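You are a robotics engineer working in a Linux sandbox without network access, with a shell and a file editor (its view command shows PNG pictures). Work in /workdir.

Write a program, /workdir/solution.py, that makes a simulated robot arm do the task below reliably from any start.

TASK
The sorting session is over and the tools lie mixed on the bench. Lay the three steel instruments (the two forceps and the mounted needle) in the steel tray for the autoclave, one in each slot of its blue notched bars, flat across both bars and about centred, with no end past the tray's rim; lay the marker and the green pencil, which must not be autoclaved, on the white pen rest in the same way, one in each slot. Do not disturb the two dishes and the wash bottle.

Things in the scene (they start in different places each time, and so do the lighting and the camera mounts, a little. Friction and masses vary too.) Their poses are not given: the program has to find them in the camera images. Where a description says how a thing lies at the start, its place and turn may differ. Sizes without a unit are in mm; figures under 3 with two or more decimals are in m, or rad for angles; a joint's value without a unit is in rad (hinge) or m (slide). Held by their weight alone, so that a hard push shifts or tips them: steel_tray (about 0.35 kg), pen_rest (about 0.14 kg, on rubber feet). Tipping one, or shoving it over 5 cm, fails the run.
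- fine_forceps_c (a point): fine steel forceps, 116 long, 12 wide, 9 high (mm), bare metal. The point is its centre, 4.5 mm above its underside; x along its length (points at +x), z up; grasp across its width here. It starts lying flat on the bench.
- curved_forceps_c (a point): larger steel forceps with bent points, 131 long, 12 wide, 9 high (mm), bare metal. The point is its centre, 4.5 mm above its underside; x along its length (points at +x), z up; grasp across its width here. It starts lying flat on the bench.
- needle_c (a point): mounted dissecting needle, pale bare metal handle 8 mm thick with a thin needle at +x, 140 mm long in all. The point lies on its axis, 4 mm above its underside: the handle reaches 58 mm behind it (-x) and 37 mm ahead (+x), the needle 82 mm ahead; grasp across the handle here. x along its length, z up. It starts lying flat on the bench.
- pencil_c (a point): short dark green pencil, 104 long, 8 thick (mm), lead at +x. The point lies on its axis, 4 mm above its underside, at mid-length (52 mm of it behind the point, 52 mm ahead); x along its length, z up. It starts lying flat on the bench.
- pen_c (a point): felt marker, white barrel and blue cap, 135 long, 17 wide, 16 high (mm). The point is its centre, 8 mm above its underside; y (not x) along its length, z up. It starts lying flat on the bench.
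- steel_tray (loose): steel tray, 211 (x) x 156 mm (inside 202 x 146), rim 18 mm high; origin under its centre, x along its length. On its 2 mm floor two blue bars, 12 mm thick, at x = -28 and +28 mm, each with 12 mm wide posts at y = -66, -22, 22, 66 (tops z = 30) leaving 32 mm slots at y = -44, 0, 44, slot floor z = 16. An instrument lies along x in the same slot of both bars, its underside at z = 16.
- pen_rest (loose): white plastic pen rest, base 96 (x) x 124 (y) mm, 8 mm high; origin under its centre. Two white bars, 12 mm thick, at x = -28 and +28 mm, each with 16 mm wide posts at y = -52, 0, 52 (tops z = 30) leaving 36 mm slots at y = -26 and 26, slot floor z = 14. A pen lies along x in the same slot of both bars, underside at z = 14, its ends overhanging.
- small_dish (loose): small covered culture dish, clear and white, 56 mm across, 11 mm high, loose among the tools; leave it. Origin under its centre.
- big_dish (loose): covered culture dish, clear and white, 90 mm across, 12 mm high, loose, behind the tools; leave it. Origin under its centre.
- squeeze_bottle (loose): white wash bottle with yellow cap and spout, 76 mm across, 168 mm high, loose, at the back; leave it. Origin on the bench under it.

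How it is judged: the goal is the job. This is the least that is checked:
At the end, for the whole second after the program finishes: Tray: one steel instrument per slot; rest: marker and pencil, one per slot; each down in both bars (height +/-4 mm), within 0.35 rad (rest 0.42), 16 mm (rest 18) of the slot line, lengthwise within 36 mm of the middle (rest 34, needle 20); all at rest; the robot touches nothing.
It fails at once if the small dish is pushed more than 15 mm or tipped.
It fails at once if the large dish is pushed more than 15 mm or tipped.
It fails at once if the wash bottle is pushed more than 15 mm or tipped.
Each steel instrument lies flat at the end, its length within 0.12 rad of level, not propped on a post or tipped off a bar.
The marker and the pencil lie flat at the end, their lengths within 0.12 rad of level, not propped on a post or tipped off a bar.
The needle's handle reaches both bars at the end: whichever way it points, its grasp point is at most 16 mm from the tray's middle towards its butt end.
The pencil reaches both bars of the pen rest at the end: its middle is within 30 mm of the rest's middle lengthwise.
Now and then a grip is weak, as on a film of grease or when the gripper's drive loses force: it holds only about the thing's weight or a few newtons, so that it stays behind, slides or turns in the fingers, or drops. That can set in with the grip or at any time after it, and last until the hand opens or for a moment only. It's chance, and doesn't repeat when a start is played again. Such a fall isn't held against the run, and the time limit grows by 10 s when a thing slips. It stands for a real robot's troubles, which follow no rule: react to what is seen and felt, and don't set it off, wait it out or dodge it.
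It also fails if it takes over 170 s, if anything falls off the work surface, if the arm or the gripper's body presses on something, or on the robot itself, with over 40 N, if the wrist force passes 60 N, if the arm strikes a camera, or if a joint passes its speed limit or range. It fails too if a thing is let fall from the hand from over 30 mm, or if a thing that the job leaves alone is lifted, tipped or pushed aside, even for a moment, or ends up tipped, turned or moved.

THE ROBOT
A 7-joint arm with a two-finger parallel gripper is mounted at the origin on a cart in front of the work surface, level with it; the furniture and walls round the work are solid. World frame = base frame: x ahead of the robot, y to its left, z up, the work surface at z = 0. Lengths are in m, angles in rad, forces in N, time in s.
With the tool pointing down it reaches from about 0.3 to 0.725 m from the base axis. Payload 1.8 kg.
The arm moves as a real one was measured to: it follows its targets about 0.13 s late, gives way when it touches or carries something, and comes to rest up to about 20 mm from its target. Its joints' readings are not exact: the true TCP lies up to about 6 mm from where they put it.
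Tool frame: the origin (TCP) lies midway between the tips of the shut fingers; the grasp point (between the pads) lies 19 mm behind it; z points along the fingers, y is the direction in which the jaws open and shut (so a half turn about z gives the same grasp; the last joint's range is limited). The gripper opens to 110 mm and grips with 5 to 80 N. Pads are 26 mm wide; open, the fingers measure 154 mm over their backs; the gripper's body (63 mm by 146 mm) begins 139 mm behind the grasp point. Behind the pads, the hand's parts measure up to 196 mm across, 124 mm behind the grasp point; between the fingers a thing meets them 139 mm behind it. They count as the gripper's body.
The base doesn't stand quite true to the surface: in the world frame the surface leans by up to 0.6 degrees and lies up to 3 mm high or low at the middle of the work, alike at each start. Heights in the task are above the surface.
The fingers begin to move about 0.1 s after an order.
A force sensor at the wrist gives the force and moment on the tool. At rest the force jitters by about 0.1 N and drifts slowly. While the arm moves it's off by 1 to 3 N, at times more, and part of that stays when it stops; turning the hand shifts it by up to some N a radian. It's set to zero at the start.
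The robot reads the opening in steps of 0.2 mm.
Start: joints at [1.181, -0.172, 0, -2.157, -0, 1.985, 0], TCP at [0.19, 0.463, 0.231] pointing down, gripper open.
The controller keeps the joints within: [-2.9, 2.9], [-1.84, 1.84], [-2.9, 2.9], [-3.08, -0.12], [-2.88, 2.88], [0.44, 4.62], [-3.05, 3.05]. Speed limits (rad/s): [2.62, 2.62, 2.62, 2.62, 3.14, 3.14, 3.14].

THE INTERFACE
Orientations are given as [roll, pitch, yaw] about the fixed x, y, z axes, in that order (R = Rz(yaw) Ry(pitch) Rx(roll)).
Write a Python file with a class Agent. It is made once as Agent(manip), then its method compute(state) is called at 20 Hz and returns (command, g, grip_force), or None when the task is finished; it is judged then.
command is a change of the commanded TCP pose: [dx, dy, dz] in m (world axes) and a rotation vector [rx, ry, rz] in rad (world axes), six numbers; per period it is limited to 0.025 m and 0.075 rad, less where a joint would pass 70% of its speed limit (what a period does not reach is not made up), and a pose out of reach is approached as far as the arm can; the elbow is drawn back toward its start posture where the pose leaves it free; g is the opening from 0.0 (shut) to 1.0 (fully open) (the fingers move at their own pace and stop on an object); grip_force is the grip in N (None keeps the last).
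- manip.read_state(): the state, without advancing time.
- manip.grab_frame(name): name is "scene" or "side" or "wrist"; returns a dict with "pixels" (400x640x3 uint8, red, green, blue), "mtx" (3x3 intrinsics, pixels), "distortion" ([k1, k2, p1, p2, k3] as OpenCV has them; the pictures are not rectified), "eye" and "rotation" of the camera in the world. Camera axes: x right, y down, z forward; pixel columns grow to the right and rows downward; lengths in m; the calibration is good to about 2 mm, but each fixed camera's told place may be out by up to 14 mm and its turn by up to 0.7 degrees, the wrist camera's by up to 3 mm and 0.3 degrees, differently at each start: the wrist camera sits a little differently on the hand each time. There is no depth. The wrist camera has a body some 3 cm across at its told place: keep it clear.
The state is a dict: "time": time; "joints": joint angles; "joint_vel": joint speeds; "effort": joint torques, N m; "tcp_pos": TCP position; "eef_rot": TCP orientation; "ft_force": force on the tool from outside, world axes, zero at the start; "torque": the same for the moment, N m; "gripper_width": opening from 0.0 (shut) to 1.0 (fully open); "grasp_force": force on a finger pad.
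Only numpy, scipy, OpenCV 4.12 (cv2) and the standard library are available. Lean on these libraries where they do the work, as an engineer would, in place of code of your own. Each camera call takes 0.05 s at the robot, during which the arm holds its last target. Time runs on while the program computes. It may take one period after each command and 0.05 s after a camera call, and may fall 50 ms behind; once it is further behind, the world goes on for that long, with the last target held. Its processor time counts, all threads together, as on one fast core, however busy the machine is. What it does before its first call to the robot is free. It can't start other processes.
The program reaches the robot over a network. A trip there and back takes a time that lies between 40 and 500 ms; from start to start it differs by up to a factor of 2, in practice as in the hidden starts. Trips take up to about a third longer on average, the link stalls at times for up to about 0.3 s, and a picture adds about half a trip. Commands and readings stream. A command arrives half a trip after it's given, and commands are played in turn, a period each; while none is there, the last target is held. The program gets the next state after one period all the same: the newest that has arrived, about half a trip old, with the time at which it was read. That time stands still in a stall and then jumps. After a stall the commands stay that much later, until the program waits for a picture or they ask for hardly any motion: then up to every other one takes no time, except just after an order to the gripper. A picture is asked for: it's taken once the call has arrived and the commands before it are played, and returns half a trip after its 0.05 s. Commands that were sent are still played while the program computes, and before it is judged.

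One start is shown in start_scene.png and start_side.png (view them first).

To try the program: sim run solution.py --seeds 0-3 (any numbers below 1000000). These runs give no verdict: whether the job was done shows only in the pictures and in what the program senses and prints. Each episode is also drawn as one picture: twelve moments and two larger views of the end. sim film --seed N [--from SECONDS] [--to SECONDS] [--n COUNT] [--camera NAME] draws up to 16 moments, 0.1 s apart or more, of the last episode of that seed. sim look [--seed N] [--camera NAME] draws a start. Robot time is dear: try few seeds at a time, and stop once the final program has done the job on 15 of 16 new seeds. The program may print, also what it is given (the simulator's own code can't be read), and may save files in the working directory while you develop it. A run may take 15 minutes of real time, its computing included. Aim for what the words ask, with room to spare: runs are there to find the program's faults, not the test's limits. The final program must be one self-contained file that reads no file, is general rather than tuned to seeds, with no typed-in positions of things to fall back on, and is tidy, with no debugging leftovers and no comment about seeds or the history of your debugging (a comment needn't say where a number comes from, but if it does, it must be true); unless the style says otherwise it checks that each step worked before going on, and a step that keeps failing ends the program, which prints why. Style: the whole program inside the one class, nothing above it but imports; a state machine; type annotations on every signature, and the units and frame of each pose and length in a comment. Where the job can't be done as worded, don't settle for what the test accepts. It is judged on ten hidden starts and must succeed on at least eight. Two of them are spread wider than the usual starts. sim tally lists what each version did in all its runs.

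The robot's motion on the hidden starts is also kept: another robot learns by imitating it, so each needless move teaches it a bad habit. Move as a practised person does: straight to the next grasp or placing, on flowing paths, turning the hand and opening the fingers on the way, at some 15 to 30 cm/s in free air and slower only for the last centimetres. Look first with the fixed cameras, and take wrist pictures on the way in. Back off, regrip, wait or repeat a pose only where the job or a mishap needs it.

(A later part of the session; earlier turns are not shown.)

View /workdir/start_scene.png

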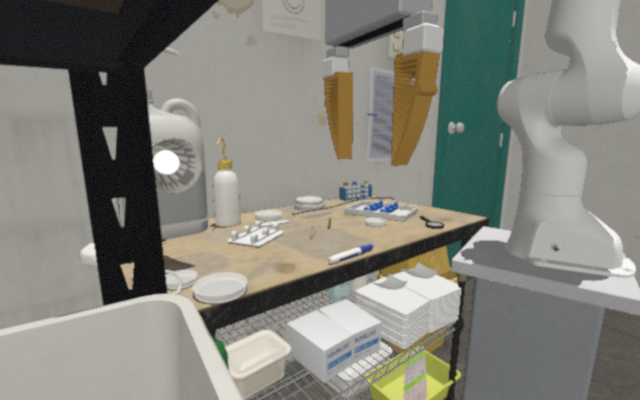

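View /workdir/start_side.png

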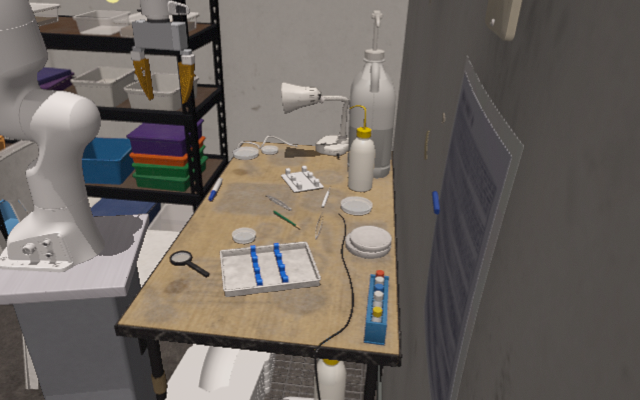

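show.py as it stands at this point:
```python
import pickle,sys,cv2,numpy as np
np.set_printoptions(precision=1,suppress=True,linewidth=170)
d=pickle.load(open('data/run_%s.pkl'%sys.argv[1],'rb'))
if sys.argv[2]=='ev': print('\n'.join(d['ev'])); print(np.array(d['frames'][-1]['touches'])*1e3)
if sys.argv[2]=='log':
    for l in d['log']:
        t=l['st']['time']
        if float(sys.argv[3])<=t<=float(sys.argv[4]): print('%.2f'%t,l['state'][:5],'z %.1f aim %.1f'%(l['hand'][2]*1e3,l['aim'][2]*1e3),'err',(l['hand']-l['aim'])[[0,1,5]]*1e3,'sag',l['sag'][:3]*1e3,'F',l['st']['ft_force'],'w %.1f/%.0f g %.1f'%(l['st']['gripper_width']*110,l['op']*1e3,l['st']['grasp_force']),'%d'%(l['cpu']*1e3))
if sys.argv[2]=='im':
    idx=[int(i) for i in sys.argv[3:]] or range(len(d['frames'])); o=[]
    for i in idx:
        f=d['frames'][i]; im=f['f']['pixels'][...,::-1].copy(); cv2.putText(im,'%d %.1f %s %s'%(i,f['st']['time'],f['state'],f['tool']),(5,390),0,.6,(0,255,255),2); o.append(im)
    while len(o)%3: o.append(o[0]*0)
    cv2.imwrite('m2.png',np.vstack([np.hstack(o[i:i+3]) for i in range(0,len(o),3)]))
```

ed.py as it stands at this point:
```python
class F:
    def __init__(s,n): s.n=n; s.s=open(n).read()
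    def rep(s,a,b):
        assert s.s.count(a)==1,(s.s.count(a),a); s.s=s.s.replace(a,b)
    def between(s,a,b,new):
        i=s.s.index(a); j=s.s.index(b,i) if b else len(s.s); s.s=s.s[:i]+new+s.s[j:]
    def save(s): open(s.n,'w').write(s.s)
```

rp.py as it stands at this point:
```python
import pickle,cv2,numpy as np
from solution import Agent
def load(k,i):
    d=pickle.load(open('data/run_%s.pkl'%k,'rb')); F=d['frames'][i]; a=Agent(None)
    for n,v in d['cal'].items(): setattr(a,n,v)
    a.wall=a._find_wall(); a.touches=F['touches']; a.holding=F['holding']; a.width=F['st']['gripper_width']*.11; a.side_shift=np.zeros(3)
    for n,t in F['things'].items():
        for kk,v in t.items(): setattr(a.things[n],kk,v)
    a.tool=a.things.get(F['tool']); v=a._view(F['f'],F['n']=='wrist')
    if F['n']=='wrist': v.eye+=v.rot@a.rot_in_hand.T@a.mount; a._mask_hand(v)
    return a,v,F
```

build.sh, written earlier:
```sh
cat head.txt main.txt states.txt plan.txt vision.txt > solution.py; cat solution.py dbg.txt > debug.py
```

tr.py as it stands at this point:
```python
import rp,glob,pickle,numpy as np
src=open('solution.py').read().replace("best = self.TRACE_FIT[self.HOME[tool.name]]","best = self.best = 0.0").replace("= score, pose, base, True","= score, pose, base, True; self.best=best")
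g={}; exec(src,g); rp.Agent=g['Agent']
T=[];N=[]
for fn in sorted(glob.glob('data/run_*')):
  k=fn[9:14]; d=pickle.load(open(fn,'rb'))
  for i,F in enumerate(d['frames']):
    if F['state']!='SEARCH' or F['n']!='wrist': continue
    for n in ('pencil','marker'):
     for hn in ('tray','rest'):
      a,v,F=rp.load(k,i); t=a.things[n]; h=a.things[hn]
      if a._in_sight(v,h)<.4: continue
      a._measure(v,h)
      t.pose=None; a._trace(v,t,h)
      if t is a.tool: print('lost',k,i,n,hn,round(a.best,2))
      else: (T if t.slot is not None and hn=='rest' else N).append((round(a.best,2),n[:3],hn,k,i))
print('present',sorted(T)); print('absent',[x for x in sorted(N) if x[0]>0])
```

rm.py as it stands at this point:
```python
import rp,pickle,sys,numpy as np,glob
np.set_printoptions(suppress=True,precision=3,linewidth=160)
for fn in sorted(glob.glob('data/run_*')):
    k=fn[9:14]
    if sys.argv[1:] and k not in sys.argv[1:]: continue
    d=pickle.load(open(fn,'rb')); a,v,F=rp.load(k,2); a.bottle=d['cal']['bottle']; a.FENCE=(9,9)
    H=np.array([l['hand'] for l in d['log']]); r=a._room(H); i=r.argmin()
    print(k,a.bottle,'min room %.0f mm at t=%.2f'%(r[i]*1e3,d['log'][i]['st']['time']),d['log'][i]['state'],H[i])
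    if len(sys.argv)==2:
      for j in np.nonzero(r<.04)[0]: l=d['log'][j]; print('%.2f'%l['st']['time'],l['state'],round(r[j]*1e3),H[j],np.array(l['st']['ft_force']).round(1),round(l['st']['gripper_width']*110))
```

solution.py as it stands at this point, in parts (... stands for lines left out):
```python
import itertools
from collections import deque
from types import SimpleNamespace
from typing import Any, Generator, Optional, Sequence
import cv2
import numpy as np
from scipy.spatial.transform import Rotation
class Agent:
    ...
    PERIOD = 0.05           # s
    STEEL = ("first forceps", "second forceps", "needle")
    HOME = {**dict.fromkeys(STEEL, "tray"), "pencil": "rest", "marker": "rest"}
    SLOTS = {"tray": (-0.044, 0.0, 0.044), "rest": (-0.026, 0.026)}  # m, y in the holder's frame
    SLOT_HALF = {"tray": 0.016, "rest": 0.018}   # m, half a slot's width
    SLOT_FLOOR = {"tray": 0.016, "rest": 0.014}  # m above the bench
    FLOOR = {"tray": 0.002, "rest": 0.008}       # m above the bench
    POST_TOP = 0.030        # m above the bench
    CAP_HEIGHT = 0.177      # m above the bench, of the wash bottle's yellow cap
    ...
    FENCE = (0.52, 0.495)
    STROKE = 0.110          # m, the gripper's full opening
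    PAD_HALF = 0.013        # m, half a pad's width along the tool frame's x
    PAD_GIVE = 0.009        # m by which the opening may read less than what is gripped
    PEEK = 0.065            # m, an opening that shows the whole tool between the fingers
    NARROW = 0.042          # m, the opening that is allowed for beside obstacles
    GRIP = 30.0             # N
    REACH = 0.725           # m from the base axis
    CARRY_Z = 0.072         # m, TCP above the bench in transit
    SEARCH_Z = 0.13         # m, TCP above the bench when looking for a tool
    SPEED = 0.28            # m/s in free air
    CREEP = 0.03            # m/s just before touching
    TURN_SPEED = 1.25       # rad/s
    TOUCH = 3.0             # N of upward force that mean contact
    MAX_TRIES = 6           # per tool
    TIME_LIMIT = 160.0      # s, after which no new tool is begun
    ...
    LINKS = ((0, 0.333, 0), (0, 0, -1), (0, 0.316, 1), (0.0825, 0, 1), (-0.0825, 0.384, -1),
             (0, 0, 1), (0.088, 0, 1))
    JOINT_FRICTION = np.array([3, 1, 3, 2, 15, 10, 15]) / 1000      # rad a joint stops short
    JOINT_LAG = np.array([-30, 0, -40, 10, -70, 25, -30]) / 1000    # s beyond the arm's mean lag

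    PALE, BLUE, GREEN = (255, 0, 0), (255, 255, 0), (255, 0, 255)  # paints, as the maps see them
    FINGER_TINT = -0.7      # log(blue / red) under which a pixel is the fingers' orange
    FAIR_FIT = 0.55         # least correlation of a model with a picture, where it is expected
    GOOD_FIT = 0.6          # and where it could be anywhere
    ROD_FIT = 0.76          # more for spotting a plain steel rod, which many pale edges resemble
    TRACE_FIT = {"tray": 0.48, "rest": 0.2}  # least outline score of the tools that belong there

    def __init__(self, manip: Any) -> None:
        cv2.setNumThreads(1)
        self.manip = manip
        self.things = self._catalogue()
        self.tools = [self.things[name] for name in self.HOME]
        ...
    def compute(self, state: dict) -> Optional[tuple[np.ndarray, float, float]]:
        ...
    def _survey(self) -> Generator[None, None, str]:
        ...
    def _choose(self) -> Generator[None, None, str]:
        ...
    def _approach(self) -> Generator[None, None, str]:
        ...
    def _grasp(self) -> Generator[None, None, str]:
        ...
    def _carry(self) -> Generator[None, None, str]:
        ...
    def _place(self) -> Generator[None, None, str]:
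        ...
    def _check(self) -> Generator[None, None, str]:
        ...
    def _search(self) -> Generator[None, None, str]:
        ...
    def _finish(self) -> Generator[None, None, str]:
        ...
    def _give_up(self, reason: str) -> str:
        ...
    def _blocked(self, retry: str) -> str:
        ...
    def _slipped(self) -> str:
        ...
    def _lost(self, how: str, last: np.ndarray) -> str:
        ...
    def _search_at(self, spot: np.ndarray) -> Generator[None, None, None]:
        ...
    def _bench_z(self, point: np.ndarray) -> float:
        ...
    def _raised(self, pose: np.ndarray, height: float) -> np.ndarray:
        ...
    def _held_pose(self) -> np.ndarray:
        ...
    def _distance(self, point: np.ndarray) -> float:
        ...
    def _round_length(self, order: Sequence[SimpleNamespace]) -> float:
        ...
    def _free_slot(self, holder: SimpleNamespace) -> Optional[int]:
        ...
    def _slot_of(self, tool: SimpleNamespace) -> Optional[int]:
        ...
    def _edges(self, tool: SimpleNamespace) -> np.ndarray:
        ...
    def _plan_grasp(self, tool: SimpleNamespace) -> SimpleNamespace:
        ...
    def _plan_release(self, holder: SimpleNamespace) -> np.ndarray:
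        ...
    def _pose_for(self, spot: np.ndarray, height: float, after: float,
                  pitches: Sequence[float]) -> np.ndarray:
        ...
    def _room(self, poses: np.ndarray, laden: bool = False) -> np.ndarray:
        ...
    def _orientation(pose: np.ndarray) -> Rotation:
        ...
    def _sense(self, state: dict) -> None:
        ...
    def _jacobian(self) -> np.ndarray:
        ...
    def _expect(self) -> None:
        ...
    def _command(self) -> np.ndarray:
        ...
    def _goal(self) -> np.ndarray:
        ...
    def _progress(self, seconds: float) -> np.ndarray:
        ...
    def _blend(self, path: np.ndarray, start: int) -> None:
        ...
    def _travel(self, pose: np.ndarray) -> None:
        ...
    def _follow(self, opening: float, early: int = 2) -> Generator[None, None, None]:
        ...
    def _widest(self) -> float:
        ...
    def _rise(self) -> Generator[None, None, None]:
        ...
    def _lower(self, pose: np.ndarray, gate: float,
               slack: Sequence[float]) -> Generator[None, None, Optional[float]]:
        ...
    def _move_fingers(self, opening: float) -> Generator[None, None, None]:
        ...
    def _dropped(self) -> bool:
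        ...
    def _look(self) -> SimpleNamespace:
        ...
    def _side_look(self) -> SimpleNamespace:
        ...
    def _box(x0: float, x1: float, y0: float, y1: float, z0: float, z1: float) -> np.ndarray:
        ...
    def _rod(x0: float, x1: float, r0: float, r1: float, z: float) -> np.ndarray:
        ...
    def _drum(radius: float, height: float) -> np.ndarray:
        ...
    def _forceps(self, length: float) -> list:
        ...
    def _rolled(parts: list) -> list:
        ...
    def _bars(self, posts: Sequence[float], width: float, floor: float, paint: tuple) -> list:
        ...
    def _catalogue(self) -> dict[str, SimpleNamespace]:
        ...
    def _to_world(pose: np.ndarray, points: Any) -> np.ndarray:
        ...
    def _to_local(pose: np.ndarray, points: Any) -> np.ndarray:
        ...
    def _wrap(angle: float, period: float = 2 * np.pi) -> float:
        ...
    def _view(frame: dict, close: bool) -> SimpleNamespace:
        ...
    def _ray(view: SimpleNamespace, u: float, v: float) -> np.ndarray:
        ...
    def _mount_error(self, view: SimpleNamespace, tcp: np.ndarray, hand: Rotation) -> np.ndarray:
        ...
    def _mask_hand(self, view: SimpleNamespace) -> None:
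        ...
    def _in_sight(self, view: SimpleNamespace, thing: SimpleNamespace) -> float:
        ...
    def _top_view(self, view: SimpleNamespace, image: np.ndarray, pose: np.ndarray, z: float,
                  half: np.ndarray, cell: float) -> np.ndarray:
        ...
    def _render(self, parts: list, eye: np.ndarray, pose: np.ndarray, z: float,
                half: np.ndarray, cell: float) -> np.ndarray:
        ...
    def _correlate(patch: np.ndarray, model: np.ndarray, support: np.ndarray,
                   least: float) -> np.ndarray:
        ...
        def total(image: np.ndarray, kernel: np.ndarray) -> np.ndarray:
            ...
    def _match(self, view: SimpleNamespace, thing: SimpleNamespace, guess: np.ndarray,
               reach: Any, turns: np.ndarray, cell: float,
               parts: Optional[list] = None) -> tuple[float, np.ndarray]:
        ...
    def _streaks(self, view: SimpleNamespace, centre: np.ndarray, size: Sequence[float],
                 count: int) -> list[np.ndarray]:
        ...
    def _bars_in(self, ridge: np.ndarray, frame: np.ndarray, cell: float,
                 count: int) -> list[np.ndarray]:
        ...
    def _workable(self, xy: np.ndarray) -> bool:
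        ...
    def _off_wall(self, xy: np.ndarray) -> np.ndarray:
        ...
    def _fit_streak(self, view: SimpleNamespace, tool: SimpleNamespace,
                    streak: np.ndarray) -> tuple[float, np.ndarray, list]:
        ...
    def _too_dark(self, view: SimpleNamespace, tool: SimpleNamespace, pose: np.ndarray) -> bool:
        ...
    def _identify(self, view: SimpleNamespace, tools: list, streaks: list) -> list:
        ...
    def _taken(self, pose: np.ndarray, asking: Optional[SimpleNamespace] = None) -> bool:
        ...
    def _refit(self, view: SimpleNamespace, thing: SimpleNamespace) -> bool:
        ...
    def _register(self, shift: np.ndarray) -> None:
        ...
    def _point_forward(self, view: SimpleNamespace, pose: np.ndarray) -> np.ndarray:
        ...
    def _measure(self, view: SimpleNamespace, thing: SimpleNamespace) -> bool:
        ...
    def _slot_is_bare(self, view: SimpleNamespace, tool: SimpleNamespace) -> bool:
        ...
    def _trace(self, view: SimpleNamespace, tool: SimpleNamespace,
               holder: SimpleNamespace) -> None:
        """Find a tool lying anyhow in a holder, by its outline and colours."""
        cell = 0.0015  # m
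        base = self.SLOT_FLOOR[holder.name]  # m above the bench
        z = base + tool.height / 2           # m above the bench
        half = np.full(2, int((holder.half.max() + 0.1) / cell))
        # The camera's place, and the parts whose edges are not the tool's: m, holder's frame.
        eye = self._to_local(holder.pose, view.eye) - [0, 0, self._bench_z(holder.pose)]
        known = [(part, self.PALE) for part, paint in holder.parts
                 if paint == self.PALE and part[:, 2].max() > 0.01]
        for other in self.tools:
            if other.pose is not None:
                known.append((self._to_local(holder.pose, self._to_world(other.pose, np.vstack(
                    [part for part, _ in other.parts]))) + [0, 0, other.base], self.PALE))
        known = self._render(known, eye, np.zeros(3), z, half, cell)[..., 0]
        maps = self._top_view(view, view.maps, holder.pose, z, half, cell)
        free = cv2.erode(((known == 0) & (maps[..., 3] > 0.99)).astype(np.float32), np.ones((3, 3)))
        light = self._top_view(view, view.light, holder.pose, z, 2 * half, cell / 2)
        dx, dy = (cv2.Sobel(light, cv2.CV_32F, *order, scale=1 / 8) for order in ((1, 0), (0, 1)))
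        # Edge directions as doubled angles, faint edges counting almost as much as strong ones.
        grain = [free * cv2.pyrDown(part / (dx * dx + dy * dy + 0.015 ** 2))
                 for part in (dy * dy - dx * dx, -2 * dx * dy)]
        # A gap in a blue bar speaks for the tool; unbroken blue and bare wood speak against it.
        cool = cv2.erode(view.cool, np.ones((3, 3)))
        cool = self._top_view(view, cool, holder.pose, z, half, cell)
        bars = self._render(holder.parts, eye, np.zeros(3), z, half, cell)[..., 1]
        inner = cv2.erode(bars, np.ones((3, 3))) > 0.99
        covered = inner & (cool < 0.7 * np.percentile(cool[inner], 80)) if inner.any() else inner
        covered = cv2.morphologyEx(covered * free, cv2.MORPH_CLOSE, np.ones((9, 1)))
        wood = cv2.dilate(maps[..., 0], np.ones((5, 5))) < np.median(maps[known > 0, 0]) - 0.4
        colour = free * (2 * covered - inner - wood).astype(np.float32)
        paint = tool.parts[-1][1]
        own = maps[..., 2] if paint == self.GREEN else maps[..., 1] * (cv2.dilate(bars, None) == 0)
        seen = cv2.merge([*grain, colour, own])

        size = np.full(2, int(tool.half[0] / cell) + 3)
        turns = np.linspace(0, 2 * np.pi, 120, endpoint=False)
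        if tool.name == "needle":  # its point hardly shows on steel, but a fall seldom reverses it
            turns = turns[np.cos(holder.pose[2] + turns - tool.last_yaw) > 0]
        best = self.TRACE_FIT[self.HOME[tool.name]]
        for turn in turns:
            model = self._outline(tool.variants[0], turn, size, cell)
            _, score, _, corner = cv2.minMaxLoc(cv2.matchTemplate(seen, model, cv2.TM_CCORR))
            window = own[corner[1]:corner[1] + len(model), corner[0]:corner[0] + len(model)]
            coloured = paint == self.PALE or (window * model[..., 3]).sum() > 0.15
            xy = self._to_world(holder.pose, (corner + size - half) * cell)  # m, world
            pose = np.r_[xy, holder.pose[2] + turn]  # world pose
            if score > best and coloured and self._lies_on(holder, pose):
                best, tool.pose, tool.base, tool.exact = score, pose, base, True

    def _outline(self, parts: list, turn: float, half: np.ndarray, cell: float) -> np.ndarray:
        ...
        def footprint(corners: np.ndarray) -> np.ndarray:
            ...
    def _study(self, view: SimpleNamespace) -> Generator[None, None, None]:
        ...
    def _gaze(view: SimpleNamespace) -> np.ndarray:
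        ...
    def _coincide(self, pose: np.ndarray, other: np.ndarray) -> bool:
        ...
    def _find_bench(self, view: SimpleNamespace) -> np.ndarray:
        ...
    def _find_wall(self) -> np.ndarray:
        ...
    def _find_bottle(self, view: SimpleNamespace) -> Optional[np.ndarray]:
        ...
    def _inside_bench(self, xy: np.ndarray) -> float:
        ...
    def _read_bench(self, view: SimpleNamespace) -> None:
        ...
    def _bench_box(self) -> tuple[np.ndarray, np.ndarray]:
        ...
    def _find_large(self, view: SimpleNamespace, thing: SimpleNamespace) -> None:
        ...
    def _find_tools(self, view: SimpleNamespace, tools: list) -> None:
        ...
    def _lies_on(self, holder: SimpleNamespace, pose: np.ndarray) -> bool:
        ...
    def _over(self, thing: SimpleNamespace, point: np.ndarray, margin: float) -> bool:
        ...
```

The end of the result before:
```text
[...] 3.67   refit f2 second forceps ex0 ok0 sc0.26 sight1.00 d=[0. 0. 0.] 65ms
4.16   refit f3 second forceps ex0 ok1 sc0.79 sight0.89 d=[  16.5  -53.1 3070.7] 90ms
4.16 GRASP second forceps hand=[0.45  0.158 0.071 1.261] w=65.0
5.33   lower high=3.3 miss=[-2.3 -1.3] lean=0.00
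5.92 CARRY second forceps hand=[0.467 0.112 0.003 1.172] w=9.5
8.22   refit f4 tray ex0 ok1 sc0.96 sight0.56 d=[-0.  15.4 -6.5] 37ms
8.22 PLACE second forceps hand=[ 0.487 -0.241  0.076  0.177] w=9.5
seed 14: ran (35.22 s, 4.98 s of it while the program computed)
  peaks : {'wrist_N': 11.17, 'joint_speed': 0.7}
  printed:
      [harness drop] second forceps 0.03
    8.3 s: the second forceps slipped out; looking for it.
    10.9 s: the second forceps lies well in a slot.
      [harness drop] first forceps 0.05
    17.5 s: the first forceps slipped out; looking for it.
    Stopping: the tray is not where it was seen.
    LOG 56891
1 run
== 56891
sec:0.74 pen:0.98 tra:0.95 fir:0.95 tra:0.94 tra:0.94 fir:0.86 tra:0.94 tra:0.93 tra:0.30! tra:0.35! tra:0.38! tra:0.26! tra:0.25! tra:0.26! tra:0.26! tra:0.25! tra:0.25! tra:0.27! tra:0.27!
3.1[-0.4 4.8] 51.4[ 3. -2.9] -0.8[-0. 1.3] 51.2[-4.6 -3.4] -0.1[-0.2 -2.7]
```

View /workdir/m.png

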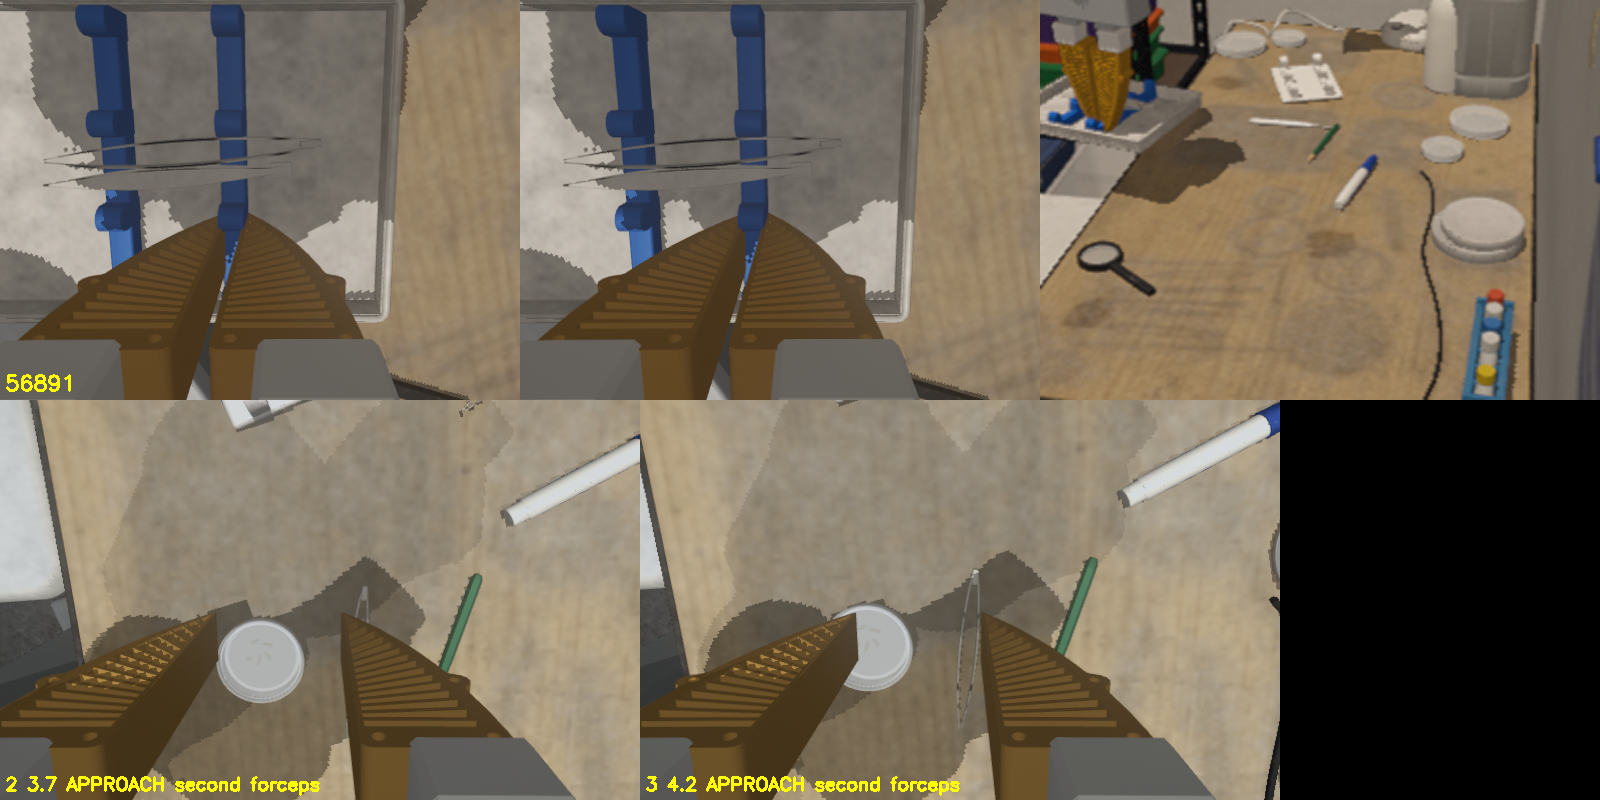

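```bash
cd /workdir && python3 show.py 56891 ev | sed -n 1,32p; cat ov.py; python3 ov.py 56891
```

View /workdir/m2.png

```text
0.00 APPROACH second forceps hand=[0.19  0.462 0.231 1.181] w=109.9
4.06   refit f2 second forceps ex0 ok1 sc0.74 sight0.94 d=[ 11.   11.6 -57.4] 106ms
4.06 GRASP second forceps hand=[0.462 0.11  0.074 1.771] w=65.0
4.22   refit f2 pencil ex0 ok1 sc0.98 sight1.00 d=[  -1.5   -3.2 3110.7] 52ms
5.18   lower high=3.1 miss=[-0.4  4.8] lean=0.00
5.63 CARRY second forceps hand=[0.478 0.126 0.004 1.707] w=9.5
7.81   refit f3 tray ex0 ok1 sc0.95 sight0.45 d=[-5.1 -1.7 -2.9] 42ms
7.81 PLACE second forceps hand=[ 0.481 -0.226  0.078  0.184] w=18.3
7.91   refit f3 first forceps ex0 ok1 sc0.95 sight0.88 d=[ 0.1  2.4 -0.7] 89ms
8.26   lower high=51.4 miss=[ 3.  -2.9] lean=0.00
8.26 SEARCH second forceps hand=[ 0.48  -0.229  0.071  0.138] w=1.4
9.17   refit f4 tray ex1 ok1 sc0.94 sight0.88 d=[ 0.2  0.1 -0.8] 27ms
   trace f4 tray [ 0.47510143 -0.17825602  3.32850106]
10.95   refit f5 tray ex1 ok1 sc0.94 sight0.86 d=[-0.2 -0.5  0.7] 27ms
   trace f5 tray [ 0.47767922 -0.17684214  3.32918644]
10.95 APPROACH first forceps hand=[ 0.442 -0.18   0.127  0.149] w=80.0
13.43   refit f6 first forceps ex1 ok1 sc0.86 sight1.00 d=[-1.7  1.1  7. ] 11ms
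13.43 GRASP first forceps hand=[ 0.499 -0.042  0.076 -0.347] w=65.0
14.89   lower high=-0.8 miss=[-0.   1.3] lean=0.00
15.34 CARRY first forceps hand=[ 0.505 -0.037  0.003 -0.378] w=9.5
17.03   refit f7 tray ex1 ok1 sc0.94 sight0.47 d=[0.  0.4 1.6] 23ms
17.03 PLACE first forceps hand=[ 0.469 -0.23   0.077  0.101] w=18.3
17.47   lower high=51.2 miss=[-4.6 -3.4] lean=0.00
17.47 SEARCH first forceps hand=[ 0.473 -0.231  0.071  0.133] w=0.5
18.40   refit f8 tray ex1 ok1 sc0.93 sight0.87 d=[ 0.2 -0.2 -1.2] 23ms
   trace f8 tray [ 0.5039997  -0.2124428   4.79565802]
18.40 APPROACH first forceps hand=[ 0.446 -0.24   0.13   0.145] w=80.0
21.15 GRASP first forceps hand=[ 0.479 -0.227  0.097  1.146] w=34.4
22.66   lower high=-0.1 miss=[-0.2 -2.7] lean=0.00
23.31 CARRY first forceps hand=[ 0.507 -0.217  0.006  1.66 ] w=9.9
25.57   refit f9 tray ex1 ok0 sc0.30 sight0.56 d=[0. 0. 0.] 19ms
25.57   refit f9 tray ex0 ok0 sc0.35 sight0.56 d=[0. 0. 0.] 35ms
from rp import *
import sys
o=[]
for k in sys.argv[1:]:
  k,*ix=k.split(':'); d=pickle.load(open('data/run_%s.pkl'%k,'rb')); fr=d['frames']
  for i in ([int(x) for x in ix[0].split(',')] if ix else [i for i,F in enumerate(fr) if F['state']=='SEARCH' and F['n']=='wrist']):
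    a,v,F=load(k,i); im=F['f']['pixels'][...,::-1].copy(); n=fr[i+1]['things'][F['tool']]; t=a.tool
    if n['pose'] is not None:
        P=a._to_world(n['pose'],np.c_[(t.half+.004)*[(1,1),(1.1,0),(1,-1),(-1,-1),(-1,1)],[n['base']+.008]*5]); q=(P-v.eye)@v.rot@v.mtx.T
        cv2.polylines(im,[(q[:,:2]/q[:,2:]).astype(np.int32)],True,(0,0,255))
    cv2.putText(im,'%s %d %.1f %s %s'%(k,i,F['st']['time'],F['state'],F['tool']),(5,390),0,.6,(0,255,255),2); o.append(im)
while len(o)%3: o.append(o[0]*0)
cv2.imwrite('m2.png',np.vstack([np.hstack(o[i:i+3]) for i in range(0,len(o),3)]))
```

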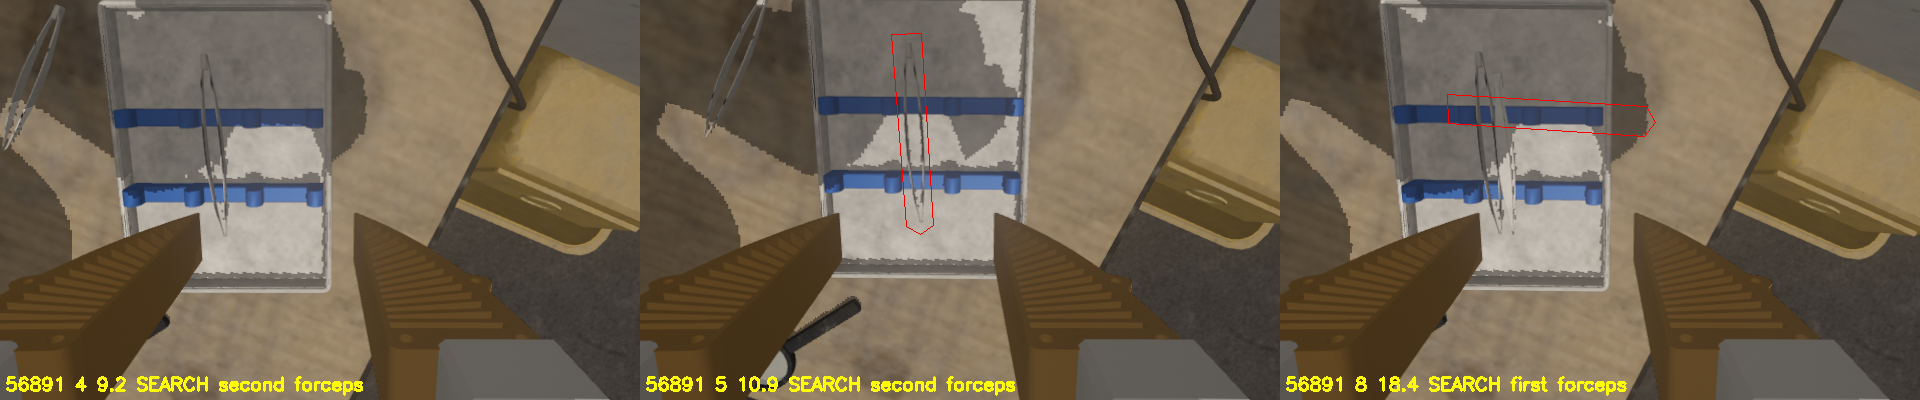

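```bash
cd /workdir && python3 - <<'E'
from ed import F
f=F('vision.txt')
f.rep("""        inner = cv2.erode(bars, np.ones((3, 3))) > 0.99
""","""        grain[0][(cv2.dilate(bars, np.ones((7, 7))) > 0) & (grain[0] < 0)] = 0  # the bars' edges
        inner = cv2.erode(bars, np.ones((3, 3))) > 0.99
""")
f.save()
E
sh build.sh; cat > tr2.py <<'E'
import rp,glob,pickle,numpy as np,cv2
src=open('solution.py').read().replace("best = self.TRACE_FIT[self.HOME[tool.name]]","best = self.best = 0.0").replace("= score, pose, base, True","= score, pose, base, True; self.best=best")
g={}; exec(src,g); rp.Agent=g['Agent']
T=[];N=[]
for fn in sorted(glob.glob('data/run_*')):
  k=fn[9:14]; d=pickle.load(open(fn,'rb'))
  for i,F in enumerate(d['frames']):
    if F['state']!='SEARCH' or F['n']!='wrist': continue
    for n in rp.Agent.STEEL:
      a,v,F=rp.load(k,i); t=a.things[n]; h=a.things[a.HOME[n]]
      if a._in_sight(v,h)<.6: continue
      a._measure(v,h)
      if t is not a.tool:
          a.tool.last_yaw=0; a._trace(v,a.tool,h)
      p=t.pose; t.pose=None; t.last_yaw=0 if p is None else p[2]; a._trace(v,t,h); b=a.best
      loc=None if t.pose is None else (*(a._to_local(h.pose,t.pose[:2])*1e3).round().tolist(),round(float(a._wrap(t.pose[2]-h.pose[2],np.pi)),2))
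      if t is a.tool: print('lost',k,i,n,round(b,2),loc)
      elif t.slot is not None: T.append((round(b,2),n[:3]))
      else: N.append((round(b,2),n[:3],k,i,loc))
print('present',sorted(T)); print('absent',*sorted(N)[-10:],sep='\n')
E
timeout 900 python3 tr2.py
```

```text
lost 31576 4 needle 0.83 (6.0, -11.0, -0.05)
lost 31576 8 first forceps 0.48 (13.0, 20.0, 0.63)
lost 31576 22 second forceps 0.61 (-6.0, 6.0, -0.16)
lost 31977 11 needle 0.32 (4.0, -79.0, 0.26)
lost 31977 18 second forceps 0.68 (-0.0, 8.0, -0.1)
lost 31977 21 first forceps 0.31 (33.0, 48.0, -0.05)
lost 56891 4 second forceps 0.84 (5.0, 5.0, 0.05)
lost 56891 5 second forceps 0.72 (3.0, 5.0, 0.05)
lost 56891 8 first forceps 0.34 (27.0, -16.0, -1.47)
lost 86425 11 second forceps 0.84 (33.0, -9.0, 0.0)
lost 86425 15 needle 0.72 (27.0, -14.0, 0.0)
lost 86425 18 first forceps 0.61 (-22.0, 39.0, -0.1)
lost 90108 16 second forceps 0.58 (-6.0, -51.0, 0.0)
lost 90108 20 needle 0.26 (90.0, -7.0, -1.57)
lost 90108 24 first forceps 0.18 (89.0, 15.0, -1.52)
present [(0.29, 'nee'), (0.47, 'fir'), (0.6, 'sec'), (0.65, 'sec'), (0.66, 'nee'), (0.67, 'sec'), (0.68, 'sec'), (0.73, 'sec'), (0.74, 'nee'), (0.74, 'nee'), (0.77, 'nee'), (0.78, 'nee'), (0.79, 'sec')]
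absent
(0.19, 'fir', '90108', 20, (-51.0, 96.0, 0.63))
(0.2, 'fir', '31977', 18, (14.0, 48.0, -0.05))
(0.2, 'sec', '31576', 8, (67.0, -62.0, 0.05))
(0.22, 'fir', '56891', 5, (-83.0, 16.0, 1.52))
(0.25, 'nee', '90108', 16, (90.0, -9.0, -1.57))
(0.29, 'nee', '56891', 5, (7.0, -63.0, 0.0))
(0.31, 'fir', '56891', 4, (-13.0, -64.0, 0.05))
(0.35, 'nee', '56891', 8, (7.0, 12.0, 0.0))
(0.36, 'fir', '86425', 15, (-4.0, -40.0, 0.0))
(0.43, 'nee', '56891', 4, (28.0, -21.0, -1.52))
```

```bash
cd /workdir && python3 - <<'E'
from ed import F
f=F('vision.txt')
f.rep("""        covered = inner & (cool < 0.7 * np.percentile(cool[inner], 80)) if inner.any() else inner
""","""        covered = inner & (cool < 0.75 * cv2.morphologyEx(cool, cv2.MORPH_CLOSE, np.ones((21, 1))))
""")
f.save()
E
sh build.sh; awk 'length>100' solution.py; timeout 900 python3 tr2.py
```

```text
lost 31576 4 needle 0.83 (6.0, -11.0, -0.05)
lost 31576 8 first forceps 0.48 (13.0, 20.0, 0.63)
lost 31576 22 second forceps 0.61 (-6.0, 6.0, -0.16)
lost 31977 11 needle 0.32 (4.0, -79.0, 0.26)
lost 31977 18 second forceps 0.68 (-0.0, 8.0, -0.1)
lost 31977 21 first forceps 0.31 (33.0, 48.0, -0.05)
lost 56891 4 second forceps 0.84 (5.0, 5.0, 0.05)
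lost 56891 5 second forceps 0.72 (3.0, 5.0, 0.05)
lost 56891 8 first forceps 0.34 (9.0, 11.0, 0.05)
lost 86425 11 second forceps 0.84 (33.0, -9.0, 0.0)
lost 86425 15 needle 0.72 (27.0, -14.0, 0.0)
lost 86425 18 first forceps 0.61 (-22.0, 39.0, -0.1)
lost 90108 16 second forceps 0.58 (-6.0, -51.0, 0.0)
lost 90108 20 needle 0.26 (90.0, -7.0, -1.57)
lost 90108 24 first forceps 0.18 (89.0, 15.0, -1.52)
present [(0.3, 'nee'), (0.41, 'sec'), (0.48, 'fir'), (0.6, 'sec'), (0.65, 'sec'), (0.67, 'sec'), (0.69, 'nee'), (0.73, 'nee'), (0.73, 'nee'), (0.73, 'sec'), (0.78, 'nee'), (0.79, 'nee'), (0.79, 'sec')]
absent
(0.19, 'fir', '90108', 20, (-51.0, 96.0, 0.63))
(0.2, 'fir', '31977', 18, (15.0, 48.0, -0.05))
(0.2, 'fir', '56891', 4, (-83.0, -6.0, 1.52))
(0.2, 'sec', '31576', 8, (67.0, -62.0, 0.05))
(0.22, 'fir', '56891', 5, (-83.0, 16.0, 1.52))
(0.25, 'nee', '56891', 4, (-84.0, -4.0, -1.57))
(0.25, 'nee', '90108', 16, (90.0, -9.0, -1.57))
(0.29, 'nee', '56891', 5, (-93.0, 24.0, -1.57))
(0.33, 'nee', '56891', 8, (3.0, -3.0, 0.1))
(0.34, 'fir', '86425', 15, (-4.0, -40.0, 0.0))
```

```bash
cd /workdir && sed -i 's/"tray": 0.48, "rest": 0.2}/"tray": 0.4, "rest": 0.2}/' main.txt && sh build.sh && md5sum solution.py && cat > fin.sh <<'E'
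sim run solution.py --seeds $1 > out.txt; grep -v drawn out.txt | sed 's/(forces smoothed.*limit)//'
python3 - <<'P'
import re,cv2,numpy as np
o=[]
for s,p in re.findall(r'seed (\d+) drawn, picture: (\S+)',open('out.txt').read()):
    im=cv2.imread(p)[675:]; im=np.hstack([im[:,:600],cv2.resize(im[130:355,710:1010],None,fx=2,fy=2,interpolation=cv2.INTER_CUBIC)]); cv2.putText(im,s,(5,440),0,.8,(0,255,255),2); o.append(im)
cv2.imwrite('m.png',np.vstack(o))
P
sim tally | tail -1
E
timeout 1500 sh fin.sh 104-107
```

View /workdir/m.png

```text
71827d8b9c2c469a5d8365d6eb78d031  solution.py
seed 104: ran (38.23 s, 1.2 s of it while the program computed)
  peaks : {'wrist_N': 11.79, 'joint_speed': 0.43}
  printed:
    All five tools lie in their slots.
seed 105: ran (40.38 s, 1.33 s of it while the program computed)
  peaks : {'wrist_N': 8.96, 'joint_speed': 0.5}
  printed:
    All five tools lie in their slots.
seed 106: ran (44.58 s, 1.52 s of it while the program computed)
  peaks : {'wrist_N': 11.72, 'joint_speed': 0.5}
  printed:
    36.2 s: the needle stayed behind; taking it again.
    All five tools lie in their slots.
seed 107: ran (40.78 s, 1.17 s of it while the program computed)
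  peaks : {'wrist_N': 11.62, 'joint_speed': 0.5}
  printed:
    All five tools lie in their slots.
4 run
version 14, solution.py as it stands: 4 runs, on seeds 104-107; peak wrist force 12 N, highest fall 0 mm, largest shift of a thing to be left alone 0 mm
```

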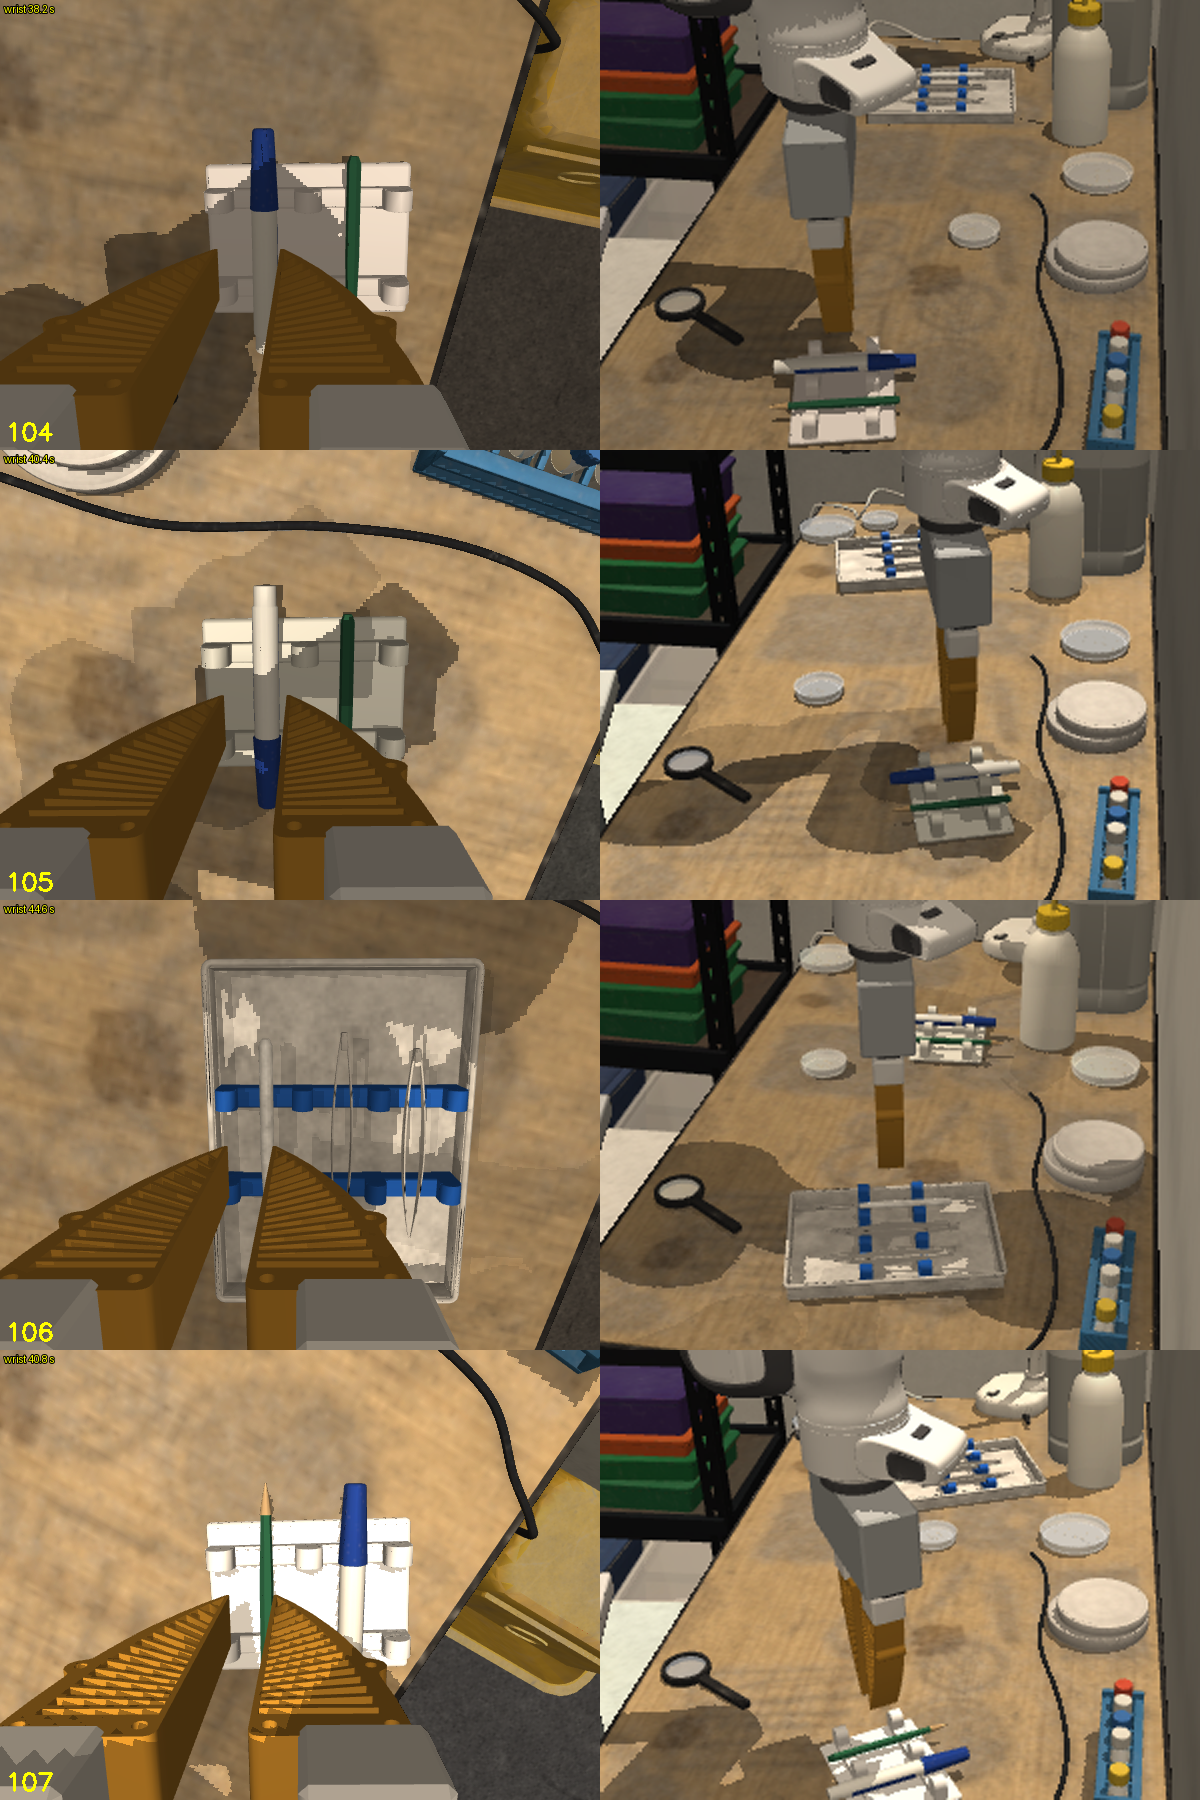

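```bash
cd /workdir && timeout 1500 sh fin.sh 108-111
```

View /workdir/m.png

```text
seed 108: ran (38.66 s, 0.98 s of it while the program computed)
  peaks : {'wrist_N': 10.61, 'joint_speed': 0.54}
  printed:
    All five tools lie in their slots.
seed 109: ran (41.88 s, 1.25 s of it while the program computed)
  peaks : {'wrist_N': 9.96, 'joint_speed': 0.56}
  printed:
    All five tools lie in their slots.
seed 110: ran (39.4 s, 1.38 s of it while the program computed)
  peaks : {'wrist_N': 11.73, 'joint_speed': 0.51}
  printed:
    All five tools lie in their slots.
seed 111: ran (42.16 s, 1.58 s of it while the program computed)
  peaks : {'wrist_N': 13.24, 'joint_speed': 0.5}
  printed:
    All five tools lie in their slots.
4 run
version 14, solution.py as it stands: 8 runs, on seeds 104-111; peak wrist force 13 N, highest fall 0 mm, largest shift of a thing to be left alone 0 mm
```

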